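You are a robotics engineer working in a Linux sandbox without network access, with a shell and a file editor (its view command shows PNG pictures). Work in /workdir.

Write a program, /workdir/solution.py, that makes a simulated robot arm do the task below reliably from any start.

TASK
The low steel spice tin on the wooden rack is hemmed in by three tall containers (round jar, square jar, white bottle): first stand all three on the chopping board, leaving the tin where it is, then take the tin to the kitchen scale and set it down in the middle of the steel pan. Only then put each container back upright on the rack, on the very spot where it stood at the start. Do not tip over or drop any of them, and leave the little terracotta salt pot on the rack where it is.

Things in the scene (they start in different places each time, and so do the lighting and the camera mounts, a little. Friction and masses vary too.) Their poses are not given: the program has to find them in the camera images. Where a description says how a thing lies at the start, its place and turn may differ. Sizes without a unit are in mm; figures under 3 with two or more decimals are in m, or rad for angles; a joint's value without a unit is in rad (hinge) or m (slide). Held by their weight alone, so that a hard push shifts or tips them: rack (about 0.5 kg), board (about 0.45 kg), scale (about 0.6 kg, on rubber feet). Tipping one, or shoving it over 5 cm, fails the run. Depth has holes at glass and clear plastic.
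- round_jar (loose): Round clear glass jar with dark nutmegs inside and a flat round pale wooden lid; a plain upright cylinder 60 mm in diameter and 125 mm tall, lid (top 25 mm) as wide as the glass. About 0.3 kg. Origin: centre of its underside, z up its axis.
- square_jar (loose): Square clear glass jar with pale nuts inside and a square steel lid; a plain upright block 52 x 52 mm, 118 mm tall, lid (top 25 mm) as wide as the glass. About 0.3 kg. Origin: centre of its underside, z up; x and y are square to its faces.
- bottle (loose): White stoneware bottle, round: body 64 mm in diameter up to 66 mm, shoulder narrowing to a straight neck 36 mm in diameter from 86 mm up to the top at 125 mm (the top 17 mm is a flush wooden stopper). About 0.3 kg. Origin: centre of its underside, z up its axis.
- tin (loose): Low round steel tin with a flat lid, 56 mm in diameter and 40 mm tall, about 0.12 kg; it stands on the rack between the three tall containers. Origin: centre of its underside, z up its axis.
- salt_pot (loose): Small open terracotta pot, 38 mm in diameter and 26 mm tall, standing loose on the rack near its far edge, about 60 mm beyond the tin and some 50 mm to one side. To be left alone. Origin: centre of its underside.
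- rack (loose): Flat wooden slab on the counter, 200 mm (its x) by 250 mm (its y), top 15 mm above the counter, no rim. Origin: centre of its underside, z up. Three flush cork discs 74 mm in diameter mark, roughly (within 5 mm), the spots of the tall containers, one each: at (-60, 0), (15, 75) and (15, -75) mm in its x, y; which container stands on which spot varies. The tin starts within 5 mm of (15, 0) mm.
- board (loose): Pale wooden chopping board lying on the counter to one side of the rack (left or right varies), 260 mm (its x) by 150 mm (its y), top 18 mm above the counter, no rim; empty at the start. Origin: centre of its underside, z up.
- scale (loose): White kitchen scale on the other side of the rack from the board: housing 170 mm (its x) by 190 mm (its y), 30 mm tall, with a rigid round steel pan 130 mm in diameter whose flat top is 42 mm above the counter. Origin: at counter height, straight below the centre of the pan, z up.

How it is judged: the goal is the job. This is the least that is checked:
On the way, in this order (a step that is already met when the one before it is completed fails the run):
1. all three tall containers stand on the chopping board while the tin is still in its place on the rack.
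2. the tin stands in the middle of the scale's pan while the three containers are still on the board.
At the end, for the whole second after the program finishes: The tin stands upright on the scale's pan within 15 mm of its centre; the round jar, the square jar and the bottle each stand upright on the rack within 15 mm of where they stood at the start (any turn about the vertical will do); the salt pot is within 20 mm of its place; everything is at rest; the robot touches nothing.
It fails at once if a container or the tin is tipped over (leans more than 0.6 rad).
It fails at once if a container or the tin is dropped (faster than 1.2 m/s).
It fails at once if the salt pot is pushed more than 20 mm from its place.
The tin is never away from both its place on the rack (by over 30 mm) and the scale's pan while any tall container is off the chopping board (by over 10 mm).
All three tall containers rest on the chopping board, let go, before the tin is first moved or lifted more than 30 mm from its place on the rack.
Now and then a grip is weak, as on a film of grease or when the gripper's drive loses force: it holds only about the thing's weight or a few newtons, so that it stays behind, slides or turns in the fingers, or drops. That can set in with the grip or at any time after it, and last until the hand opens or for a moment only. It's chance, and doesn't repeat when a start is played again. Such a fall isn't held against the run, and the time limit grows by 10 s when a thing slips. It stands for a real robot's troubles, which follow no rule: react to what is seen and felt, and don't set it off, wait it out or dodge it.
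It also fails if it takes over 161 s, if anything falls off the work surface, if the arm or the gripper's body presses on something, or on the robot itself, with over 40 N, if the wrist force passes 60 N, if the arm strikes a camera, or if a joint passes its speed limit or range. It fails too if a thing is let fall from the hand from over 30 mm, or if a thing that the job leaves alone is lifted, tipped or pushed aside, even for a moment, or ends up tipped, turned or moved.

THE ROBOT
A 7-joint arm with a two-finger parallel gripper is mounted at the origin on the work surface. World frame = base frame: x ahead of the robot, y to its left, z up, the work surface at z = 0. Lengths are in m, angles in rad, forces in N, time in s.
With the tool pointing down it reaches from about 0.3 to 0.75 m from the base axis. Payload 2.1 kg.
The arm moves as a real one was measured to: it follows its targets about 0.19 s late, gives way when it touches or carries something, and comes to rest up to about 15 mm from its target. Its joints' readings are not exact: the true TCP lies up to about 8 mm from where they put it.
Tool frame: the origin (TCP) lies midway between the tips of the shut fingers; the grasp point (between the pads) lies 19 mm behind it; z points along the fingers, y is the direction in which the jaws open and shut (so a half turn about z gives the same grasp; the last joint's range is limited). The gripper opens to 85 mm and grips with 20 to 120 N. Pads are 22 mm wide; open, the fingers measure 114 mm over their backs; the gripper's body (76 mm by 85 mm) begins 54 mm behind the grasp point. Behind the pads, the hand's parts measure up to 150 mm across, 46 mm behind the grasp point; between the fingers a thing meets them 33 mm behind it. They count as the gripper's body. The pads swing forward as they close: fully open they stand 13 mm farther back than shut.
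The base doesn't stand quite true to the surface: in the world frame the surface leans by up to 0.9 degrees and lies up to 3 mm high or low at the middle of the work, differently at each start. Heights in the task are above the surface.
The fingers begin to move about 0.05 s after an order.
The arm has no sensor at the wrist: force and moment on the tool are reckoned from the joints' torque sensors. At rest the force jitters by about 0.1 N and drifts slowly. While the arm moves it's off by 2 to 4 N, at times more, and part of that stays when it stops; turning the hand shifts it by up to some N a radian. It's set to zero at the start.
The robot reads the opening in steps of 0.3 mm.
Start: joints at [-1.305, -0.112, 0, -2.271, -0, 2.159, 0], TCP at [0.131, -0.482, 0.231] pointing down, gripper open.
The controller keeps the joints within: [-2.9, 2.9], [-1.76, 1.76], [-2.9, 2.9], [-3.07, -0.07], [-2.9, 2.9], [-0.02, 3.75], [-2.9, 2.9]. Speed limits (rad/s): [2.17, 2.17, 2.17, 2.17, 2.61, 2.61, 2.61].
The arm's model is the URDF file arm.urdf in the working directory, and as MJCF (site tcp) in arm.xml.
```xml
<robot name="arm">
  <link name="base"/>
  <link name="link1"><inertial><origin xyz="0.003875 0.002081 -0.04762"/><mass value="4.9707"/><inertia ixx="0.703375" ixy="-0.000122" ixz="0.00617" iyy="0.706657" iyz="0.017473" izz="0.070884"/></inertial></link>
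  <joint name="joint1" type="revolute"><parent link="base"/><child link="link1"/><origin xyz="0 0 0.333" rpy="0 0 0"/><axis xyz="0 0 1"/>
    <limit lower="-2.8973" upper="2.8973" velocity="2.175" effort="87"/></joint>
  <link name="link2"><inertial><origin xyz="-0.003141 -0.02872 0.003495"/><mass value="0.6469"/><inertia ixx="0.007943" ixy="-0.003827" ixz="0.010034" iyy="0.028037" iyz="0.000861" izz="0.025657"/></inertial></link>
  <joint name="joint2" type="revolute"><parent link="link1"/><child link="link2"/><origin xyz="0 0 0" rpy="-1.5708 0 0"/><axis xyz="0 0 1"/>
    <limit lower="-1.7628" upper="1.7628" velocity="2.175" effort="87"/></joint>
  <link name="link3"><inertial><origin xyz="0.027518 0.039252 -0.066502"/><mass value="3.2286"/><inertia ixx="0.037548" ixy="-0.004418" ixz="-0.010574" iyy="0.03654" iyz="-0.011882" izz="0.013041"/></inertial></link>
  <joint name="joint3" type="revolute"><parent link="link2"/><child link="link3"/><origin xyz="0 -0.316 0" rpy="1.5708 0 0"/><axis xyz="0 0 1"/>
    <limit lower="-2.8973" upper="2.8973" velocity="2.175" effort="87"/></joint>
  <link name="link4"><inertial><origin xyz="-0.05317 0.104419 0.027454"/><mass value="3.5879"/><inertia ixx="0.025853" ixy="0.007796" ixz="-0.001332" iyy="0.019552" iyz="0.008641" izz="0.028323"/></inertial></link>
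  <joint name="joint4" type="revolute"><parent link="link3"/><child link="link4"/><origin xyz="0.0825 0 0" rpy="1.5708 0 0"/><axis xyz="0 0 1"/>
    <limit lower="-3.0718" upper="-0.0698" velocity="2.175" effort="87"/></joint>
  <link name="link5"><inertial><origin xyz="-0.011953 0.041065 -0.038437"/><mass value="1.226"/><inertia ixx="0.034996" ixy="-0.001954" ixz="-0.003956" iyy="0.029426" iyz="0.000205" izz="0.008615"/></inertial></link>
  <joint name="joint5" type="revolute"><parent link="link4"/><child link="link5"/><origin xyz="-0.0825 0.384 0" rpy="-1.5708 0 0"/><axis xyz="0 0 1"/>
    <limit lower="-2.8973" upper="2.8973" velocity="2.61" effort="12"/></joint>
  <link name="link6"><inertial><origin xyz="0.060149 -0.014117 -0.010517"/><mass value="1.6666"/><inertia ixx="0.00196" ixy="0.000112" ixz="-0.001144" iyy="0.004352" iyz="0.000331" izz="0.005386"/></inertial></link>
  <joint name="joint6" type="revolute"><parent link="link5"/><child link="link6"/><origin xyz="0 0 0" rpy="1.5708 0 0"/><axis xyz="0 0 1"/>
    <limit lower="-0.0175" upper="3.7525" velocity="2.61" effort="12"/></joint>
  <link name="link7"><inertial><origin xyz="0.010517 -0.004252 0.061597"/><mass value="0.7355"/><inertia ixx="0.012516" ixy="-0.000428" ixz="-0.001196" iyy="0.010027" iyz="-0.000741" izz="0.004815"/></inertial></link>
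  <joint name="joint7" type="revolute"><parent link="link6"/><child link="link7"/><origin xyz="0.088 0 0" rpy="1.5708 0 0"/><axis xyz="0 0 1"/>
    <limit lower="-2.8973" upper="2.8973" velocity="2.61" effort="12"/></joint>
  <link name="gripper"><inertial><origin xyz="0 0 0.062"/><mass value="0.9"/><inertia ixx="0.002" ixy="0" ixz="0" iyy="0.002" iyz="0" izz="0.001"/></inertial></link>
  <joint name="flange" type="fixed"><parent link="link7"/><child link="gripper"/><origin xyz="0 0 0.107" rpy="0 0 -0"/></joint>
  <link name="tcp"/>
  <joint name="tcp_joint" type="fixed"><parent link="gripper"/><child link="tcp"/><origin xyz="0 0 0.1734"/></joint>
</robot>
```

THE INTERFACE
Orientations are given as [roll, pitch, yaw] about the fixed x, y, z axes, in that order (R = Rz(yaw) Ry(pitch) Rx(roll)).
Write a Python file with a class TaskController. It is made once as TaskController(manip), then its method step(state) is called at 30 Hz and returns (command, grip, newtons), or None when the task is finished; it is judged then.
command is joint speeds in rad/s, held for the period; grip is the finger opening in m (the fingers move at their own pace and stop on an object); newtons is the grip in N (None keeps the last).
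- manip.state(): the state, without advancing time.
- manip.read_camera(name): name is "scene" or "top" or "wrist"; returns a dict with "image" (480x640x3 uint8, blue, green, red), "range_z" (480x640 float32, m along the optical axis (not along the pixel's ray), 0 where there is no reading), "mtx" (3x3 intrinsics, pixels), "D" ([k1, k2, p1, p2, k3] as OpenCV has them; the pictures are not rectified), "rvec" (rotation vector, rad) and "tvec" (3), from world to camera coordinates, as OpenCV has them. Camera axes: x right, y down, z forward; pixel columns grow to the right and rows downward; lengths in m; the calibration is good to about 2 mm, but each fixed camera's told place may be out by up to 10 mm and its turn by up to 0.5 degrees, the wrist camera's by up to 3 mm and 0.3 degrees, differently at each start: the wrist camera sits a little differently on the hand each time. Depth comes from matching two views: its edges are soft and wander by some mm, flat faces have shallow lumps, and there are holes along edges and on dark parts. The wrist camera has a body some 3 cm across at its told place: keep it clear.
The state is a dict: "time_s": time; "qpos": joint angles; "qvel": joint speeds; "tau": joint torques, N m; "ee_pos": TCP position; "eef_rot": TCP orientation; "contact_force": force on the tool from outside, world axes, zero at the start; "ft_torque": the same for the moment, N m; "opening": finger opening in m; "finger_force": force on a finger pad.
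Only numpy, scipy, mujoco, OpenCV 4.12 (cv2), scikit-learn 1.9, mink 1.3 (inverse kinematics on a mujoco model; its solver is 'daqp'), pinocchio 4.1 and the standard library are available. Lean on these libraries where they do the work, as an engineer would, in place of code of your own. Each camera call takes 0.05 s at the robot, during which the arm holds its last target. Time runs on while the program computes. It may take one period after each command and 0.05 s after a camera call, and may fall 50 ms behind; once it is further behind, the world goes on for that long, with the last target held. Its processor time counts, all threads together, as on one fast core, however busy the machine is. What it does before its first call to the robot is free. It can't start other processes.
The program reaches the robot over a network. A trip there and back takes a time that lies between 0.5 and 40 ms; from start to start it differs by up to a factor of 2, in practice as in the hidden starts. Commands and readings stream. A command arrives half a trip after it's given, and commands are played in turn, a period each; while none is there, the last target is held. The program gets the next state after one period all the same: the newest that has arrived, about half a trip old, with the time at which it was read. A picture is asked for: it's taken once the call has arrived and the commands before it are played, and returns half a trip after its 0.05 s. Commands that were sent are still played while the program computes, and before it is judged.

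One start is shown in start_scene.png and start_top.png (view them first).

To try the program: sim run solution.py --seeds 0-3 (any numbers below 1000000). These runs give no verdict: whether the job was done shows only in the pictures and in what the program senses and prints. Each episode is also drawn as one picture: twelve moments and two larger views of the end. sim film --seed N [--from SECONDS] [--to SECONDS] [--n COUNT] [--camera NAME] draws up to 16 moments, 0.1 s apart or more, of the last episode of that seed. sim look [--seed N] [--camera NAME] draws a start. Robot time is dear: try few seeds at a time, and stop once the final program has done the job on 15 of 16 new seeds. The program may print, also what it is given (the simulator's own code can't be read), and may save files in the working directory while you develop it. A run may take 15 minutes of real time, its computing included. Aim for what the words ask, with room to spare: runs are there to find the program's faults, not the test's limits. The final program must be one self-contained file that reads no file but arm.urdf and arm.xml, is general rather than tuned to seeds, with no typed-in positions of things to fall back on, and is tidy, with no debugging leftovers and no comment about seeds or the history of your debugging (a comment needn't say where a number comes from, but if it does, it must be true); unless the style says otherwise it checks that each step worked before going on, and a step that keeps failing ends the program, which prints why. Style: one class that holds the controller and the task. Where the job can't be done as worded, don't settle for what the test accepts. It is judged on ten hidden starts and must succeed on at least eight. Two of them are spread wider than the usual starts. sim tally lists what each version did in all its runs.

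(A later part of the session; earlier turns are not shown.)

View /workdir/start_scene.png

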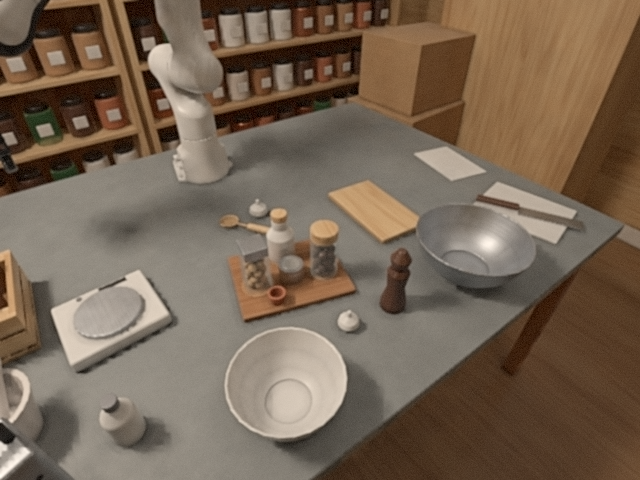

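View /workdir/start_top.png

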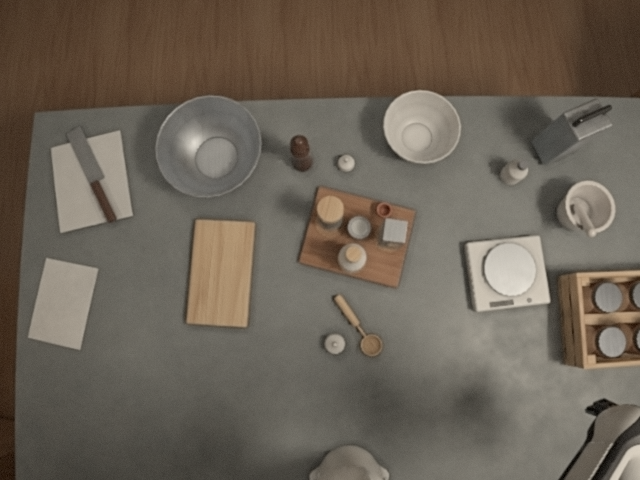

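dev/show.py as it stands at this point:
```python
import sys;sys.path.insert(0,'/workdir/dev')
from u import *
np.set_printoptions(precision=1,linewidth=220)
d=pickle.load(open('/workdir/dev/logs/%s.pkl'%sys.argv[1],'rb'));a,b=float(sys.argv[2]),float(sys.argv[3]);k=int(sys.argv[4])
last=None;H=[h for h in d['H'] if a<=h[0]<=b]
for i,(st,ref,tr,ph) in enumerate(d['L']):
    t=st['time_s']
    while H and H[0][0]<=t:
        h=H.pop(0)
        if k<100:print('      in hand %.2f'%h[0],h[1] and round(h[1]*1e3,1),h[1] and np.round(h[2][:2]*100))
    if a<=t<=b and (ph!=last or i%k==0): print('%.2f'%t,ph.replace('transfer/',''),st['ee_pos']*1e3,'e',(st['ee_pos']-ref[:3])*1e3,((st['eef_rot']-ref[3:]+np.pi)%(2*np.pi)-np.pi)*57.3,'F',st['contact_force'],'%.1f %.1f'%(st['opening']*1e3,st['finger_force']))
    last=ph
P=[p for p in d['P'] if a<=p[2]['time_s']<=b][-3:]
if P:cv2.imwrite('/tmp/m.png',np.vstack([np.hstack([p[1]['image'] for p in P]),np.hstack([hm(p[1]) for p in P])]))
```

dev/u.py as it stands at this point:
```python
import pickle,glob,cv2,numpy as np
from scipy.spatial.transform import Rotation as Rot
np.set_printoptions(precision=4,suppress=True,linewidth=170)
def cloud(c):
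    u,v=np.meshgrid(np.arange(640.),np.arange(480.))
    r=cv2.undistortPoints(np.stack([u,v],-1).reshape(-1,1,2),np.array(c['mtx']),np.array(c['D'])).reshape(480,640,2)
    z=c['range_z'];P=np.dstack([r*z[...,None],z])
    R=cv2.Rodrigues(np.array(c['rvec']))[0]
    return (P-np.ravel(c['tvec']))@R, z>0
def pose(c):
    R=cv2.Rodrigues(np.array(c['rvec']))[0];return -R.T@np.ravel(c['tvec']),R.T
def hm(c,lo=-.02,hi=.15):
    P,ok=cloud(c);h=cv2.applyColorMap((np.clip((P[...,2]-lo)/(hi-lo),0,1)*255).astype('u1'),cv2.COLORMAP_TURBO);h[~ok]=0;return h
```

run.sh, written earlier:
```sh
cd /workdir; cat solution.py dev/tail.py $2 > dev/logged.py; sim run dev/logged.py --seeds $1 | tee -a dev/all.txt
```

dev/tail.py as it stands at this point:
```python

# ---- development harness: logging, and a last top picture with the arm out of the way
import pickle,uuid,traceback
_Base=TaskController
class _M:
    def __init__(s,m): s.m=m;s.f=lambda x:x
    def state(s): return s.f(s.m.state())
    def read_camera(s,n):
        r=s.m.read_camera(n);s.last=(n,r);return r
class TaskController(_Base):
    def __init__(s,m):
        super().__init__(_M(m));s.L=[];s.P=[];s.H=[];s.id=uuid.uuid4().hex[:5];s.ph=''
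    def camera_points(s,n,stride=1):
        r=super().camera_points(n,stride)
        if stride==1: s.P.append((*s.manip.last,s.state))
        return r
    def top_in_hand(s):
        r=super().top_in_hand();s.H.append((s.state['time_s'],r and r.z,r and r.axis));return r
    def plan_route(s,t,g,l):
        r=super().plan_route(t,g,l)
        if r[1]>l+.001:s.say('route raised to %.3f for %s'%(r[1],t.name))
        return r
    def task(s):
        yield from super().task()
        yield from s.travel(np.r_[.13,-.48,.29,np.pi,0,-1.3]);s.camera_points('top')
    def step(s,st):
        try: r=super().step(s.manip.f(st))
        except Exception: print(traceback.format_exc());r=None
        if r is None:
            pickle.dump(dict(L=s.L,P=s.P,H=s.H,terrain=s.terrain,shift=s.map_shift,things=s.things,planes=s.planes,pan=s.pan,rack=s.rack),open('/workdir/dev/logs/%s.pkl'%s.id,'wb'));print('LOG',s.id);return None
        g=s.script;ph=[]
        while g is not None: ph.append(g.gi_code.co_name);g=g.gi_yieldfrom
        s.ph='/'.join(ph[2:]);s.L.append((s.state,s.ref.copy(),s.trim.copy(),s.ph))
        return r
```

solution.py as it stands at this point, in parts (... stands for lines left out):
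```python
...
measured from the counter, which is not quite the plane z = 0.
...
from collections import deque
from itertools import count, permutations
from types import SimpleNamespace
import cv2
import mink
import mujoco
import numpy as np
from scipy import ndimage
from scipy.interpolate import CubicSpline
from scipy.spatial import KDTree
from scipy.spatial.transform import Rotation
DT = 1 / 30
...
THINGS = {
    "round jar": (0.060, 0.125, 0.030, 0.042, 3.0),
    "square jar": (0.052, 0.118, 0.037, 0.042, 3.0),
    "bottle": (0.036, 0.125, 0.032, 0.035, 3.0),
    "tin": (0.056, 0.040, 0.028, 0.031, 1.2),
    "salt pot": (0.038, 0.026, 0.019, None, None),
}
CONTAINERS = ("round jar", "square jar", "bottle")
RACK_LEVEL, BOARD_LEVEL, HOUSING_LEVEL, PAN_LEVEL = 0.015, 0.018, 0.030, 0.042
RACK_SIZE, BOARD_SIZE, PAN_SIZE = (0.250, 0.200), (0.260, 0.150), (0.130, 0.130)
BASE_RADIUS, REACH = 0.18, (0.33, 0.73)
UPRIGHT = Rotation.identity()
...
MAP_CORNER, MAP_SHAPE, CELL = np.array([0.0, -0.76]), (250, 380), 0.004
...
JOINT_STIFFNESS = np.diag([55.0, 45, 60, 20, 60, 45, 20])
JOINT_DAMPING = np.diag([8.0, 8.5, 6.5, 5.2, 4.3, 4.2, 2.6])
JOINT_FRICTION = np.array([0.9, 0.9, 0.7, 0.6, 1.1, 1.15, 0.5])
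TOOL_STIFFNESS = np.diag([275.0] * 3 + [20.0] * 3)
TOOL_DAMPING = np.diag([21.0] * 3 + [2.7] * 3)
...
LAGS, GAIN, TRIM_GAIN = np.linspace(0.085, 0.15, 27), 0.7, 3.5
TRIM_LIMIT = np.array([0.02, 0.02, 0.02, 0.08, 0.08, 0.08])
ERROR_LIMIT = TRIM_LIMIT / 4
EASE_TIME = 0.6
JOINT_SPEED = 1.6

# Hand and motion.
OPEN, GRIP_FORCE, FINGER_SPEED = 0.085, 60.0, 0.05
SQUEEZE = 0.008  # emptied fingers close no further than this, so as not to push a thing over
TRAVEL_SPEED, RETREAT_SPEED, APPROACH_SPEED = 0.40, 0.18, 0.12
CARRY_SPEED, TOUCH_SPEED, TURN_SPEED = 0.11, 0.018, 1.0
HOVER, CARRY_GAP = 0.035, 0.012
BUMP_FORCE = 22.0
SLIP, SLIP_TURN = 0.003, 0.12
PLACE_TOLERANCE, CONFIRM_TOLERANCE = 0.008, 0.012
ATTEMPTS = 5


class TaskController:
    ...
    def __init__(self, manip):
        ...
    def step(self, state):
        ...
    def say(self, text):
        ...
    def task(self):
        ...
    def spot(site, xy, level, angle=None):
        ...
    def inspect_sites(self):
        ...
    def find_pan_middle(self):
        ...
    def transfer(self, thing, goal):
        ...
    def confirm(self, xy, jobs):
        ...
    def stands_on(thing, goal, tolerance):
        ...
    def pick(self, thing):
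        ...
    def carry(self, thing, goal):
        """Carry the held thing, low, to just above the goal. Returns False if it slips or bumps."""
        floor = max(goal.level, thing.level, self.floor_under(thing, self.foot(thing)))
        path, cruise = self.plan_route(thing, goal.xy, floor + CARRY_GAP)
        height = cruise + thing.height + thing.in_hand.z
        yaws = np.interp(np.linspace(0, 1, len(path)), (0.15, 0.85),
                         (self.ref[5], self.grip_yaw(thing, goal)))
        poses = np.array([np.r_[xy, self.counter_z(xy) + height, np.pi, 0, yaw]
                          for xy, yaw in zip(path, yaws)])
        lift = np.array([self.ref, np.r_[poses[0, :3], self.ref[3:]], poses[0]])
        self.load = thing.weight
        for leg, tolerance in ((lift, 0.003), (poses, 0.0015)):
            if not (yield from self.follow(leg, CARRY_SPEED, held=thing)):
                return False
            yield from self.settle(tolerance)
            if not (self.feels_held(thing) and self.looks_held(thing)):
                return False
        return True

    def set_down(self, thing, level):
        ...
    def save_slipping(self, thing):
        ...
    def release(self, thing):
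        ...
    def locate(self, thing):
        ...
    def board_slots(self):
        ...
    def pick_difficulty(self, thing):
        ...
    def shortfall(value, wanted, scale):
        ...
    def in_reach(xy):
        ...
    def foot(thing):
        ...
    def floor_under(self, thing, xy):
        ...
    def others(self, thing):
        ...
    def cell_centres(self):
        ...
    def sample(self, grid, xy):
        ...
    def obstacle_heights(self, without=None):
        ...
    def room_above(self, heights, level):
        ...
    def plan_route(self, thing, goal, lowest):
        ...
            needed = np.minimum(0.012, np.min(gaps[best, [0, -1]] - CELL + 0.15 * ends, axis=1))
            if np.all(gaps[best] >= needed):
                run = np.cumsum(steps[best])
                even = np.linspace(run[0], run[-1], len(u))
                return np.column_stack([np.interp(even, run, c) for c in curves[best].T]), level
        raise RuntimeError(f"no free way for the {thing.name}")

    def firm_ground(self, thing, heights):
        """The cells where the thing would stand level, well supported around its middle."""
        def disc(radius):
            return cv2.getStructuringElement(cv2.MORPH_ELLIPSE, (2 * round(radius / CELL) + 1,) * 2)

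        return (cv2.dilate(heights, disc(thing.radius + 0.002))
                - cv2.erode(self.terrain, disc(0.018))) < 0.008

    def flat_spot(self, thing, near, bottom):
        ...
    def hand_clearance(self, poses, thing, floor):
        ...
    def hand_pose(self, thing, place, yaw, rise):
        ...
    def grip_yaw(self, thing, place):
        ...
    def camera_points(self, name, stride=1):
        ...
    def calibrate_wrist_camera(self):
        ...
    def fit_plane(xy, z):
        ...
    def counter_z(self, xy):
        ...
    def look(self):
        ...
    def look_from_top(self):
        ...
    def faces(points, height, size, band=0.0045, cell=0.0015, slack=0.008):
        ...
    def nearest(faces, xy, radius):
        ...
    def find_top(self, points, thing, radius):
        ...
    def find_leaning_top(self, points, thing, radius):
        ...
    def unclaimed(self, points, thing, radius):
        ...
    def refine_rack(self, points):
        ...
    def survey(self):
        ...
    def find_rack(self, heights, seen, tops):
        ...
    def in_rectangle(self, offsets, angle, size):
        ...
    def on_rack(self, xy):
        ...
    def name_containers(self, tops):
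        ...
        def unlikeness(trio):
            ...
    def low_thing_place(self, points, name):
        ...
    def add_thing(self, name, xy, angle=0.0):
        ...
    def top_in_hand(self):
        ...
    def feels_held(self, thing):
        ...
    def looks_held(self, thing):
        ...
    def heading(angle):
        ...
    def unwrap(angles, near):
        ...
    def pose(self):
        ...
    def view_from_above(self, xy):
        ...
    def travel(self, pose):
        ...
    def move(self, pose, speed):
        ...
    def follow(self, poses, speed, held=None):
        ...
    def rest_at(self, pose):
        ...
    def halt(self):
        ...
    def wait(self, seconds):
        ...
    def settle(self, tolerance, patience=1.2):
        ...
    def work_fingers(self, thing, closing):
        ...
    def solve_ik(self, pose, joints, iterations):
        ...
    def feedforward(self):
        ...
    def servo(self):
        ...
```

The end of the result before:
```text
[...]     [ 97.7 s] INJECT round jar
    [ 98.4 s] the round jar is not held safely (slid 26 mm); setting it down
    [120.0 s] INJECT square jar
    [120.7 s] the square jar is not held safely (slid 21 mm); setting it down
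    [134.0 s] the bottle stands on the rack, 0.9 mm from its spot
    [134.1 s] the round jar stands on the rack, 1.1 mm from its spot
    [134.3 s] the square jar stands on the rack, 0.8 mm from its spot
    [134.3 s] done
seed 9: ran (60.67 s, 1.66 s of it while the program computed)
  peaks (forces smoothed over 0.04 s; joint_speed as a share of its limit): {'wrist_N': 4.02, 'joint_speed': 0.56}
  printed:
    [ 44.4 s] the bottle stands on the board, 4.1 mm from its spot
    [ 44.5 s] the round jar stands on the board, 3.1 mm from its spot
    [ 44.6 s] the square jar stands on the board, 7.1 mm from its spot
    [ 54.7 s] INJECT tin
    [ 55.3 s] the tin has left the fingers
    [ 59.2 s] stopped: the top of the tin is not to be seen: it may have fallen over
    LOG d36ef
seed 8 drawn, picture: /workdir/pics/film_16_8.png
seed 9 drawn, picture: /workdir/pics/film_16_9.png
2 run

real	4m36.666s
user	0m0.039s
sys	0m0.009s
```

```bash
cd /workdir; ls -la dev/logs; python dev/show.py d36ef 54 58 1000 | cut -c1-120
```

View /tmp/m.png

```text
total 444420
drwxr-xr-x 2 agent agent     4096 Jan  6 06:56 .
drwxr-xr-x 3 agent agent     4096 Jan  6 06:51 ..
-rw-r--r-- 1 agent agent 47282096 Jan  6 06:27 0877c.pkl
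-rw-r--r-- 1 agent agent 47193114 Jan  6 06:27 08e54.pkl
-rw-r--r-- 1 agent agent 44494782 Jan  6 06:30 39f4d.pkl
-rw-r--r-- 1 agent agent 67108864 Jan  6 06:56 47a89.pkl
-rw-r--r-- 1 agent agent 47762429 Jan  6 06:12 4a838.pkl
-rw-r--r-- 1 agent agent 44515408 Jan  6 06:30 740a0.pkl
-rw-r--r-- 1 agent agent 47251297 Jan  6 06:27 762e7.pkl
-rw-r--r-- 1 agent agent 47248718 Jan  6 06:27 86140.pkl
-rw-r--r-- 1 agent agent 13386872 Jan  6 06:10 c109e.pkl
-rw-r--r-- 1 agent agent 48809860 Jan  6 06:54 d36ef.pkl
54.88 carry/carry/follow/halt/wait [471.5 -98.9  66.4] e [0. 0. 0.] [-0.   0.1  0. ] F [ 0.5  3.7 -1.4] 54.2 60.0
55.33 release/work_fingers [472.9 -93.6  68.9] e [1.4 5.3 2.5] [ 0.1 -0.2  0.6] F [ 0.3  0.5 -0.9] 54.2 60.0
55.76 release/move/follow [471.6 -95.5  67.3] e [0.1 3.4 0.8] [0.  0.  0.2] F [ 0.7  1.8 -0.1] 83.8 0.0
56.76 locate/settle [472.7 -98.6 130.8] e [ 1.2  0.3 -1.6] [ 0.1 -0.1 -0.1] F [-1.5  1.7 -3.5] 84.9 0.0
57.05 locate/view_from_above/travel/follow [472.7 -98.6 130.8] e [ 1.2  0.3 -1.6] [ 0.1 -0.1 -0.1] F [-1.   1.2 -3.1] 84
```

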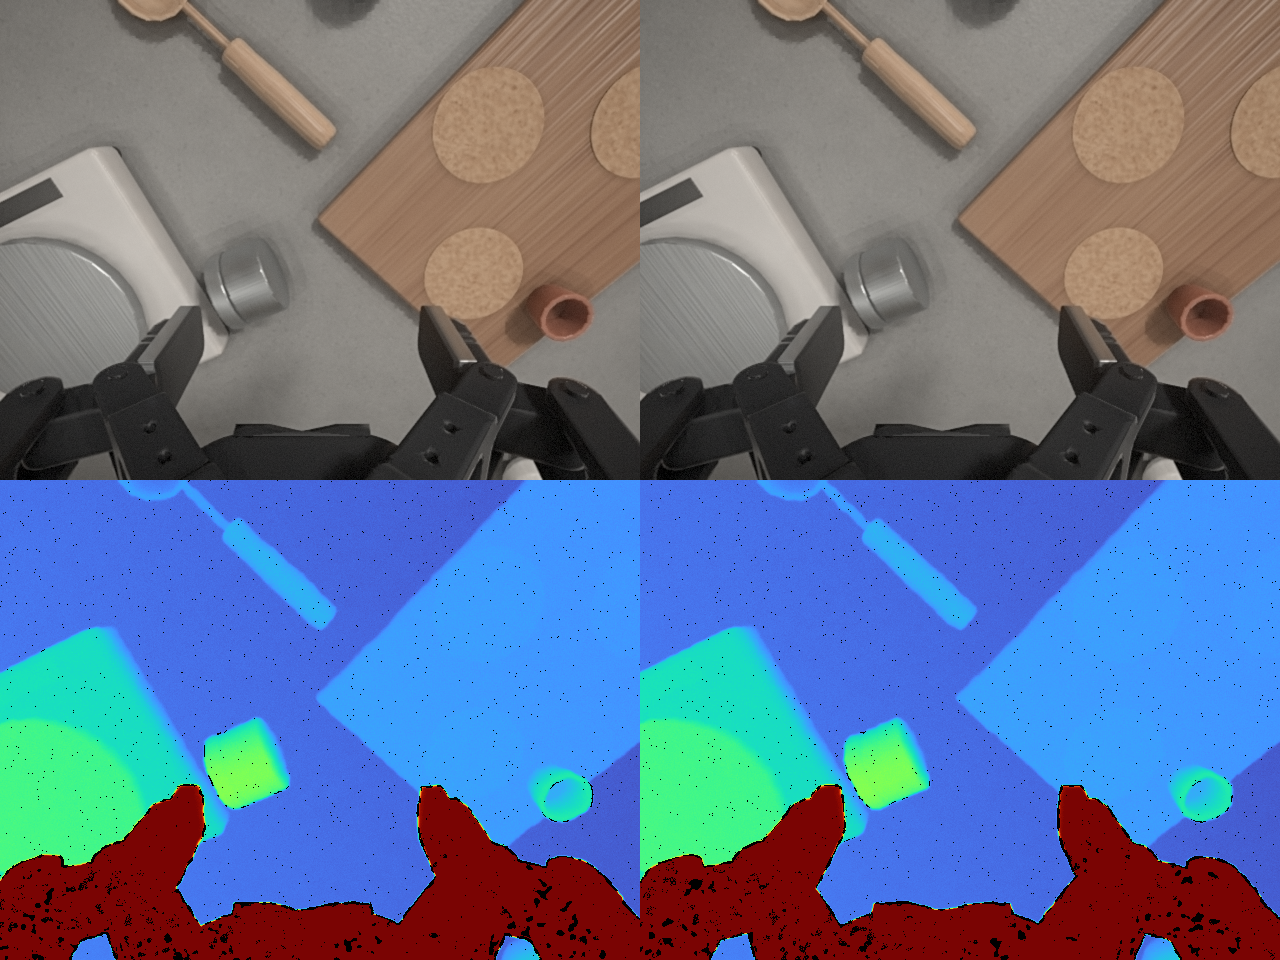

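```bash
cd /workdir; python - <<'E'
s=open('solution.py').read()
def rep(a,b):
    global s
    assert s.count(a)==1,a
    s=s.replace(a,b)
rep("        height = cruise + thing.height + thing.in_hand.z\n","        heights = self.route_levels(thing, path, cruise) + thing.height + thing.in_hand.z\n")
rep("for xy, yaw in zip(path, yaws)","for xy, height, yaw in zip(path, heights, yaws)")
rep('''    def firm_ground(''','''    def route_levels(self, thing, path, cruise):
        """Level of the thing's bottom along a path: up at cruise only where it has to be."""
        tallest = ndimage.maximum_filter(self.obstacle_heights(thing),
                                         size=2 * round((thing.radius + 0.018) / CELL) + 1)
        needed = np.minimum(np.maximum(self.sample(tallest, path), BOARD_LEVEL) + CARRY_GAP, cruise)
        return np.max(needed - CLIMB * np.linalg.norm(path[:, None] - path, axis=2), axis=1)

    def firm_ground(''')
rep("HOVER, CARRY_GAP = 0.035, 0.012","HOVER, CARRY_GAP, CLIMB = 0.035, 0.012, 0.7")
open('solution.py','w').write(s)
s=open('dev/tail.py').read()
rep("P=s.P,","P=s.P[:7]+s.P[7:][-8:],")
open('dev/tail.py','w').write(s)
s=open('dev/inject2.py').read()
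rep("'rack':1","'rack':0");rep("    def step(","    def transfer(s,t,g):\n        yield from super().transfer(t,g)\n        if g.site=='pan': raise RuntimeError('end of the drop test')\n    def step(")
rep("(.036 if","(.024 if");rep(".012<",".010<");rep("<.019","<.022")
open('dev/inject2.py','w').write(s)
E
cat > /tmp/d.py <<'E'
import sys,time;sys.path[:0]=['/workdir/dev','/workdir']
from u import *
import solution as S
d=pickle.load(open('dev/logs/d36ef.pkl','rb'))
c=S.TaskController(None);c.terrain=d['terrain'];c.map_shift=d['shift'];c.planes=d['planes'];c.state={'time_s':0};c.say=lambda t:0
for name in S.CONTAINERS+('tin',):
    t=d['things'][name];t.xy=t.home.xy;c.things={name:t}
    n,cam,st=min([p for p in d['P'] if p[0]=='wrist'],key=lambda p:np.linalg.norm(p[2]['ee_pos']-np.r_[t.xy,t.height+.05]))
    P,ok=cloud(cam);p=P[ok];p[:,2]-=c.counter_z(t.xy);p=p[(np.linalg.norm(p[:,:2]-t.xy,axis=1)<.04)&(p[:,2]>.02)&(p[:,2]<t.height+.025)]
    for rv in([0,.15,0],[.3,.2,0],[-.4,-.3,0]):
        R=Rot.from_rotvec(rv);o=np.r_[t.xy,t.height+.015];q=R.apply(p-o)+o
        f=c.find_top(q,t,.04) or c.find_leaning_top(q,t,.04)
        print(name,rv,f and (f.tilt.as_rotvec(),(f.xy-t.xy)*1e3,round((f.height-o[2])*1e3,1),round(f.angle-t.home.angle,2)))
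E
python /tmp/d.py; rm dev/logs/{47a89,39f4d,740a0,c109e}.pkl; bash dev/run.sh 9-10 dev/inject2.py
```

```text
round jar [0, 0.15, 0] (array([0., 0., 0.]), array([-3.1173,  0.9858]), np.float64(1.6), np.float64(0.79))
round jar [0.3, 0.2, 0] (array([0.2863, 0.1961, 0.    ]), array([-1.4678,  0.6904]), np.float64(1.5), np.float64(0.79))
round jar [-0.4, -0.3, 0] (array([-0.4175, -0.3021,  0.    ]), array([-1.7852,  1.3143]), np.float64(-0.1), np.float64(-0.79))
square jar [0, 0.15, 0] (array([0., 0., 0.]), array([-2.4932,  1.4145]), np.float64(0.7), np.float64(1.6))
square jar [0.3, 0.2, 0] (array([0.2783, 0.1983, 0.    ]), array([-0.7052,  1.6072]), np.float64(0.8), np.float64(1.57))
square jar [-0.4, -0.3, 0] (array([-0.4231, -0.3021,  0.    ]), array([-0.8002,  1.696 ]), np.float64(-0.9), np.float64(0.0))
bottle [0, 0.15, 0] (array([0., 0., 0.]), array([-1.8806,  1.2852]), np.float64(0.9), np.float64(-1.89))
bottle [0.3, 0.2, 0] (array([0., 0., 0.]), array([-2.3532,  3.7524]), np.float64(1.6), np.float64(-1.89))
bottle [-0.4, -0.3, 0] (array([0., 0., 0.]), array([ 0.0486, -0.1928]), np.float64(-0.2), np.float64(-1.65))
tin [0, 0.15, 0] (array([0., 0., 0.]), array([-0.4565,  1.4653]), np.float64(0.0), np.float64(0.14))
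tin [0.3, 0.2, 0] (array([0.2806, 0.1966, 0.    ]), array([0.8412, 1.7775]), np.float64(0.3), np.float64(1.25))
tin [-0.4, -0.3, 0] (array([-0.4152, -0.3057,  0.    ]), array([0.8988, 1.666 ]), np.float64(-0.5), np.float64(1.65))
seed 9: ran (90.27 s, 2.37 s of it while the program computed)
  peaks (forces smoothed over 0.04 s; joint_speed as a share of its limit): {'wrist_N': 7.39, 'joint_speed': 0.52}
  printed:
    [ 45.8 s] the bottle stands on the board, 4.4 mm from its spot
    [ 45.9 s] the round jar stands on the board, 6.3 mm from its spot
    [ 46.0 s] the square jar stands on the board, 3.6 mm from its spot
    [ 53.8 s] the tin is not held safely (slid -0 mm); setting it down
    [ 62.5 s] INJECT tin
    [ 63.1 s] the tin is not held safely (slid 20 mm); setting it down
    [ 66.0 s] the tin leans by 0.34 rad
    [ 67.2 s] the tin leans by 0.33 rad
    [ 72.4 s] the tin is not held safely (slid 6 mm); setting it down
    [ 83.6 s] INJECT tin
    [ 84.2 s] the tin has left the fingers
    [ 88.7 s] stopped: the top of the tin is not to be seen: it may have fallen over
    LOG d2bc6
seed 10: ran (82.83 s, 1.82 s of it while the program computed)
  peaks (forces smoothed over 0.04 s; joint_speed as a share of its limit): {'wrist_N': 5.35, 'joint_speed': 0.6}
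  printed:
    [ 46.0 s] the round jar stands on the board, 5.8 mm from its spot
    [ 46.1 s] the bottle stands on the board, 7.2 mm from its spot
    [ 46.2 s] the square jar stands on the board, 6.0 mm from its spot
    [ 56.2 s] INJECT tin
    [ 56.9 s] the tin is not held safely (slid 17 mm); setting it down
    [ 59.5 s] the tin leans by 0.34 rad
    [ 61.0 s] the tin leans by 0.34 rad
    [ 66.9 s] INJECT tin
    [ 67.5 s] the tin has left the fingers
    [ 81.4 s] stopped: end of the drop test
    LOG b3e0e
seed 9 drawn, picture: /workdir/pics/film_18_9.png
seed 10 drawn, picture: /workdir/pics/film_18_10.png
2 run
```

```bash
cd /workdir; python dev/show.py d2bc6 52.3 56.5 3 | cut -c1-150;echo; python dev/show.py d2bc6 68.5 73 3 | cut -c1-150; python dev/show.py d2bc6 83 86.5 1000 | cut -c1-150
```

View /tmp/m.png

```text
52.38 pick/move/follow [560.1  51.4  24.4] e [-0.7  0.3  0. ] [ 0.   0.1 -0.1] F [-0.1  1.3  0.5] 84.9 0.0
52.42 pick/settle [560.1  51.4  24.4] e [-0.7  0.3  0. ] [ 0.   0.1 -0.1] F [0.3 1.3 1.1] 84.9 0.0
52.48 pick/work_fingers/wait [560.1  51.4  24.4] e [-0.7  0.3  0. ] [ 0.   0.1 -0.1] F [-0.   1.4  0.6] 84.9 0.0
52.58 pick/work_fingers/wait [560.1  51.4  24.4] e [-0.7  0.3  0. ] [ 0.   0.1 -0.1] F [0.2 1.4 0.5] 79.6 0.0
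52.62 pick/work_fingers [560.1  51.4  24.4] e [-0.7  0.3  0. ] [ 0.   0.1 -0.1] F [-0.1  1.1  0.4] 75.0 0.0
52.68 pick/work_fingers [560.1  51.4  24.4] e [-0.7  0.3  0. ] [ 0.   0.1 -0.1] F [-0.4  1.1  0.3] 67.3 0.0
52.78 pick/work_fingers [560.1  51.4  24.4] e [-0.7  0.3  0. ] [ 0.   0.1 -0.1] F [-0.1  1.1  0.3] 62.7 0.0
52.88 pick/work_fingers [560.1  51.4  24.4] e [-0.7  0.3  0. ] [ 0.   0.1 -0.1] F [-0.3  2.   0.8] 57.7 0.8
52.98 pick/work_fingers [560.5  51.4  25. ] e [-0.3  0.3  0.6] [ 0.1  0.  -0.1] F [-0.4  1.4 -0.7] 54.2 63.2
53.08 pick/work_fingers [560.5  51.4  25. ] e [-0.3  0.3  0.6] [ 0.1  0.  -0.1] F [-0.5  1.1 -0.2] 54.2 63.3
      in hand 53.17 -30.9 [1. 1.]
53.17 carry/carry/follow [560.5  51.4  25. ] e [-0.3  0.3  0.6] [ 0.1  0.  -0.1] F [-0.6  1.  -1.4] 54.5 50.1
53.32 carry/carry/follow/halt/wait [560.4  51.4  24.9] e [0. 0. 0.] [0.1 0.  0. ] F [-0.3  1.2 -1.4] 55.8 5.9
53.42 carry/carry/follow/halt/wait [560.4  51.4  24.9] e [0. 0. 0.] [ 0.1  0.  -0. ] F [-0.3  1.3 -1.3] 55.8 5.8
53.52 carry/carry/follow/halt/wait [560.4  51.4  24.9] e [ 0. -0.  0.] [ 0.1  0.  -0.1] F [-0.3  1.2 -1.3] 55.8 5.8
53.62 carry/carry/follow/halt/wait [560.4  51.4  24.9] e [-0. -0. -0.] [ 0.1  0.  -0.1] F [-0.2  1.2 -1.3] 55.8 5.8
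      in hand 53.77 -31.0 [2. 2.]
53.77 save_slipping/set_down [560.4  51.4  24.9] e [-0.  -0.   0.6] [ 0.1  0.  -0.1] F [-0.2  1.1 -1.4] 55.8 5.8
53.87 save_slipping/set_down [560.4  51.4  24.9] e [-0.  -0.   2.4] [ 0.1  0.  -0.1] F [-0.3  1.2 -1.2] 55.8 5.8
53.97 save_slipping/set_down [560.5  51.5  24.5] e [0.1 0.  3.8] [ 0.1  0.  -0.1] F [-0.5  1.1  0.5] 55.8 5.7
54.07 save_slipping/set_down [560.5  51.5  23.5] e [0.1 0.  4.6] [ 0.1  0.  -0.1] F [-0.1  1.6  0.9] 55.8 5.8
54.17 save_slipping/set_down [560.5  51.5  21.6] e [0.1 0.  4.6] [ 0.1 -0.  -0.1] F [-1.2  1.4  2.1] 55.8 5.8
54.27 save_slipping/set_down/wait [560.5  51.5  19.3] e [0.  0.1 0. ] [ 0.1 -0.  -0.1] F [-1.3  1.9  1.8] 55.8 5.8
54.37 save_slipping/set_down/wait [560.   51.6  17.2] e [-0.4  0.2 -2.2] [ 0.1  0.  -0.1] F [-0.5  2.2  0.3] 55.8 5.8
54.47 release/work_fingers [559.9  51.7  16.9] e [-0.6  0.2 -2.4] [ 0.1  0.  -0.1] F [-0.3  2.1  0.6] 55.8 5.8
54.57 release/work_fingers [560.5  51.7  17.9] e [ 0.1  0.3 -1.4] [ 0.1 -0.  -0.1] F [-0.5  1.6 -0.7] 54.5 63.2
54.67 release/work_fingers [560.8  51.8  18.4] e [ 0.3  0.3 -0.9] [ 0.2 -0.1 -0.1] F [-1.2  1.4 -0.3] 57.9 0.0
54.77 release/work_fingers [560.8  51.8  18.4] e [ 0.3  0.3 -0.9] [ 0.2 -0.1 -0.1] F [-1.1  1.5 -0.4] 66.2 0.0
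54.87 release/work_fingers [560.8  51.7  18.4] e [ 0.3  0.3 -0.9] [ 0.2 -0.1 -0.1] F [-1.1  1.5 -0.7] 79.8 0.0
54.90 release/move/follow [560.8  51.7  18.4] e [ 0.3  0.3 -0.9] [ 0.2 -0.1 -0.1] F [-1.1  1.3 -0.5] 83.8 0.0
54.97 release/move/follow [560.8  51.8  18.4] e [ 0.3  0.3 -1. ] [ 0.2 -0.1 -0.1] F [-1.1  1.3 -1. ] 84.9 0.0
55.07 release/move/follow [560.8  51.8  18.4] e [ 0.3  0.3 -2.7] [ 0.2 -0.1 -0.1] F [-0.8  1.3 -0.9] 84.9 0.0
55.17 release/move/follow [561.4  51.8  20.3] e [ 1.   0.4 -7. ] [ 0.2 -0.1 -0.1] F [-1.2  1.5 -2.8] 84.9 0.0
55.27 release/move/follow [561.9  51.9  27.1] e [  1.4   0.4 -12.1] [ 0.2 -0.1 -0.1] F [-0.1 -0.1 -3.6] 84.9 0.0
55.37 release/move/follow [561.9  51.9  39.5] e [  1.4   0.4 -15.5] [ 0.2 -0.1 -0.1] F [-0.   1.3 -4.8] 84.9 0.0
55.47 release/move/follow [561.3  51.9  55.4] e [  0.8   0.4 -14.7] [ 0.1  0.1 -0.1] F [-0.6  2.1 -2.6] 84.9 0.0
55.57 release/move/follow [560.3  51.8  69.9] e [ -0.2   0.3 -10.1] [-0.   0.2 -0.1] F [-0.4  0.9 -1.5] 84.9 0.0
55.67 release/move/follow [559.8  51.7  79.4] e [-0.7  0.3 -5. ] [-0.   0.2 -0.1] F [-0.2  2.  -3. ] 84.9 0.0
55.77 release/move/follow [560.1  51.8  83.6] e [-0.4  0.3 -1.6] [ 0.1  0.1 -0.1] F [ 0.1  2.2 -2.3] 84.9 0.0
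55.87 locate/settle [560.4  51.8  84.4] e [-0.1  0.4 -0.9] [ 0.1  0.  -0.1] F [-0.4  2.1 -3. ] 84.9 0.0
55.98 pick/travel/follow [560.4  51.7  84.4] e [-0.1  0.3 -0.9] [ 0.1  0.  -0. ] F [-0.4  1.9 -2.2] 84.9 0.0
56.08 pick/travel/follow [560.4  51.7  84.4] e [-0.1  0.3 -0.9] [ 0.1  0.  -0. ] F [-0.2  1.9 -2.1] 84.9 0.0
56.17 pick/travel/follow [560.4  51.7  84.4] e [-0.1  0.3 -1.3] [0.1 0.  0. ] F [-0.1  2.2 -2.6] 84.9 0.0
56.27 pick/travel/follow [560.5  51.7  84.7] e [-0.1  0.6 -2.3] [ 0.1 -0.   0. ] F [-0.5  1.8 -2.6] 84.9 0.0
56.38 pick/travel/follow [560.7  51.7  86.1] e [ 0.   0.9 -2.5] [ 0.1 -0.   0. ] F [-0.6  2.  -2.9] 84.9 0.0
56.48 pick/travel/follow [560.7  51.7  88.6] e [-0.2  1.1 -1.3] [0.1 0.  0. ] F [ 0.2  1.1 -3.9] 84.9 0.0

68.55 pick/move/follow [ 489.1 -105.2   46.2] e [ 0.7 -1.7  8.2] [0.1 0.1 0. ] F [-0.7  0.   0.4] 84.9 0.0
68.65 pick/move/follow [ 487.9 -101.8   36. ] e [ 0.2 -1.5  7.4] [0.  0.  0.1] F [-0.3  1.5  1.3] 84.9 0.0
68.75 pick/move/follow [487.4 -99.1  26.8] e [ 0.1 -1.1  4.8] [-0.  -0.   0.1] F [ 0.2 -0.3 -0.3] 84.9 0.0
68.85 pick/move/follow [487.6 -97.6  21.3] e [ 0.4 -0.6  2.3] [ 0.  -0.1  0. ] F [-0.2  0.7 -0.3] 84.9 0.0
68.95 pick/move/follow [487.4 -97.2  19. ] e [ 0.3 -0.4  0.7] [ 0.1 -0.  -0.1] F [0.5 1.  0.1] 84.9 0.0
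69.05 pick/move/follow [487.2 -97.1  18.7] e [ 0.1 -0.4  0.4] [ 0.1 -0.  -0.1] F [ 0.5  1.1 -0. ] 84.9 0.0
69.08 pick/settle [487.2 -97.1  18.7] e [ 0.1 -0.4  0.4] [ 0.1 -0.  -0.1] F [ 0.2  1.8 -0.3] 84.9 0.0
69.15 pick/work_fingers/wait [487.2 -97.1  18.7] e [ 0.1 -0.4  0.4] [ 0.1 -0.  -0.1] F [ 0.2  1.6 -0.3] 84.9 0.0
69.25 pick/work_fingers/wait [487.2 -97.1  18.7] e [ 0.1 -0.4  0.4] [ 0.1 -0.  -0.1] F [-0.   1.5 -0.3] 79.6 0.0
69.28 pick/work_fingers [487.2 -97.1  18.7] e [ 0.1 -0.4  0.4] [ 0.1 -0.  -0.1] F [ 0.1  1.3 -0.2] 75.0 0.0
69.35 pick/work_fingers [487.2 -97.1  18.7] e [ 0.1 -0.4  0.4] [ 0.1 -0.  -0.1] F [-0.2  1.4 -0.3] 67.3 0.0
69.45 pick/work_fingers [487.2 -97.1  18.7] e [ 0.1 -0.4  0.4] [ 0.1 -0.  -0.1] F [-0.2  1.1 -0.5] 62.7 0.0
69.55 pick/work_fingers [487.2 -97.1  18.7] e [ 0.1 -0.4  0.4] [ 0.1 -0.  -0.1] F [0.2 1.4 0. ] 57.7 0.1
69.65 pick/work_fingers [487.5 -97.2  19.1] e [ 0.4 -0.5  0.8] [ 0.1 -0.  -0.1] F [-0.5  1.   0.7] 54.2 62.7
69.75 pick/work_fingers [487.5 -97.2  19.1] e [ 0.4 -0.5  0.8] [ 0.1 -0.1 -0.1] F [-0.5  1.5  0.8] 54.2 62.7
      in hand 69.83 -29.6 [3. 2.]
69.83 carry/carry/follow [487.5 -97.2  19.1] e [ 0.4 -0.5  0.8] [ 0.1 -0.1 -0.1] F [-0.6  1.4  0.5] 54.2 62.7
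69.97 carry/carry/follow [487.5 -97.2  19.1] e [ 0.4 -0.5  0.8] [ 0.1 -0.1 -0.1] F [-0.5  1.3  0.6] 54.2 62.7
      in hand 70.12 -29.6 [2. 2.]
70.12 carry/carry/follow [487.7 -97.2  19.3] e [ 0.5 -0.5 -1.8] [ 0.1 -0.1 -0.1] F [-1.1  1.6 -2.4] 54.2 63.1
70.22 carry/carry/follow [488.3 -97.4  20.4] e [ 1.2 -0.7 -6.2] [ 0.3 -0.1 -0.1] F [-1.3  1.7 -3.7] 54.2 63.2
      in hand 70.31 -29.6 [2. 2.]
70.38 carry/carry/follow [490.6 -96.6  27.9] e [ 3.4  0.1 -8.6] [1.8 1.  0. ] F [-0.6  1.  -4.7] 54.2 63.1
      in hand 70.49 -29.6 [2. 2.]
70.53 carry/carry/follow [488.9 -91.9  36.4] e [ 1.8  4.8 -4.6] [ 3.9  3.4 -0.1] F [ 0.6 -1.  -2.8] 54.2 63.1
      in hand 70.67 -29.6 [2. 2.]
70.67 carry/carry/follow [487.  -87.9  40.4] e [-0.1  8.8 -1. ] [ 4.6  4.  -0.4] F [-0.3  1.2 -3.6] 54.2 63.2
70.78 carry/carry/follow [487.  -89.8  41.5] e [-0.1  6.9  0.1] [ 3.6  2.7 -0.7] F [-0.6  2.9 -3.5] 54.2 63.2
      in hand 70.87 -29.6 [3. 2.]
70.93 carry/carry/follow [485.6 -96.4  41.6] e [-1.5  0.3  0.2] [ 1.   1.1 -0.1] F [ 0.2  3.9 -4.4] 54.2 63.2
      in hand 71.05 -29.6 [3. 3.]
71.05 carry/carry/settle [485.6 -98.9  41.7] e [-1.5 -2.2  0.3] [0.1 0.7 0.3] F [-0.3  4.4 -3.2] 54.2 63.2
71.08 carry/carry/settle [485.6 -99.1  41.7] e [-1.5 -2.4  0.3] [0.  0.6 0.3] F [-0.7  3.8 -3. ] 54.2 63.2
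71.18 carry/carry/settle [485.6 -99.1  41.7] e [-1.5 -2.4  0.3] [0.  0.6 0.4] F [-0.9  3.3 -2.6] 54.2 63.2
      in hand 71.30 -29.6 [2. 2.]
71.30 carry/carry/follow [485.9 -99.   41.8] e [-1.2 -2.3  0.4] [0.  0.6 0.3] F [-1.   3.1 -1.9] 54.2 63.2
71.33 carry/carry/follow [486.2 -98.9  41.8] e [-0.9 -2.2  0.4] [0.  0.5 0.3] F [-1.5  3.  -1.9] 54.2 63.2
71.43 carry/carry/follow [486.9 -98.4  42. ] e [-0.1 -1.1  0.6] [0.1 0.4 0.2] F [-1.6  2.3 -1.9] 54.2 63.2
      in hand 71.52 -29.6 [2. 2.]
71.58 carry/carry/follow [487.4 -98.6  42.1] e [2.2 3.6 0.7] [0.1 0.2 0.2] F [-2.3  3.1 -1.9] 54.2 63.2
      in hand 71.71 -29.6 [2. 2.]
71.74 carry/carry/follow [ 485.  -104.9   40.5] e [ 4.6 10.  -1. ] [ 0.1 -0.  -0.3] F [-0.3  4.  -2. ] 54.2 63.2
      in hand 71.89 -29.6 [2. 2.]
71.89 carry/carry/follow [ 478.7 -117.7   38.9] e [ 4.1 12.  -4.6] [ 0.   0.  -0.4] F [-1.   2.8 -4.1] 54.2 62.7
71.99 carry/carry/follow/halt/wait [ 476.  -127.9   41.3] e [0. 0. 0.] [ 0.1 -0.2  0. ] F [-0.3  3.  -4.8] 55.5 10.7
72.09 carry/carry/follow/halt/wait [ 474.7 -137.7   46.1] e [-1.3 -9.7  4.8] [ 0.2 -0.6  0. ] F [-1.4  1.4 -2.8] 53.9 64.5
72.19 carry/carry/follow/halt/wait [ 475.1 -137.9   46.7] e [-0.9 -9.9  5.4] [ 0.2 -0.7 -0. ] F [-0.5  0.8 -2.4] 53.9 64.5
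72.29 carry/carry/follow/halt/wait [ 475.4 -130.    43.5] e [-0.6 -2.   2.2] [ 0.1 -0.3  0.3] F [-1.2  0.2 -2.1] 53.9 64.5
      in hand 72.44 -23.9 [ 1. -0.]
72.44 save_slipping/move/follow [ 475.  -120.3   38.7] e [-1.   7.7 -2.6] [-0.   0.2  0.5] F [-0.4  1.  -2.9] 53.9 64.5
72.54 save_slipping/move/follow [ 474.9 -120.3   38.3] e [-1.   7.8 -3. ] [-0.   0.3  0.4] F [-0.9  0.4 -2.7] 53.9 64.5
72.64 save_slipping/move/follow [ 476.  -122.3   39.1] e [ 0.4  6.3 -2.1] [0.  0.1 0.2] F [-0.3  1.1 -4.3] 53.9 64.5
72.74 save_slipping/move/follow [ 476.4 -125.6   39.8] e [ 1.3  3.8 -1.4] [ 0.   0.  -0.2] F [-0.3  1.9 -2.9] 53.9 64.5
72.84 save_slipping/move/follow [ 475.6 -129.3   39.9] e [ 1.   0.9 -1.3] [-0.  -0.  -0.5] F [ 0.5  1.6 -2.9] 53.9 64.5
72.94 save_slipping/move/follow [ 475.  -131.3   39.9] e [ 0.7 -0.7 -1.3] [-0.1 -0.  -0.6] F [ 0.3  1.7 -2.3] 53.9 64.5
83.78 carry/carry/follow/halt/wait [ 438.1 -180.7   63.2] e [0. 0. 0.] [-0.1 -0.   0. ] F [ 0.8  1.4 -1.9] 54.2 60.0
84.22 release/work_fingers [ 439.7 -176.9   65.7] e [1.6 3.8 2.5] [-0.  -0.1  0.8] F [ 1.  -0.6 -1.6] 54.2 60.0
84.66 release/move/follow [ 437.4 -177.2   63.7] e [-0.7  3.5  0.6] [-0.2  0.1  0.4] F [-0.7 -0.1 -0.5] 83.8 0.0
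85.66 locate/settle [ 438.8 -180.8  127.1] e [ 0.8 -0.1 -2.1] [ 0.  -0.1  0. ] F [ 0.1 -0.8 -2.9] 84.9 0.0
85.95 locate/view_from_above/travel/follow [ 438.8 -180.8  127.1] e [ 0.8 -0.1 -2.1] [ 0.  -0.1  0. ] F [-0.1 -1.  -2.9] 84.9 0.0
```

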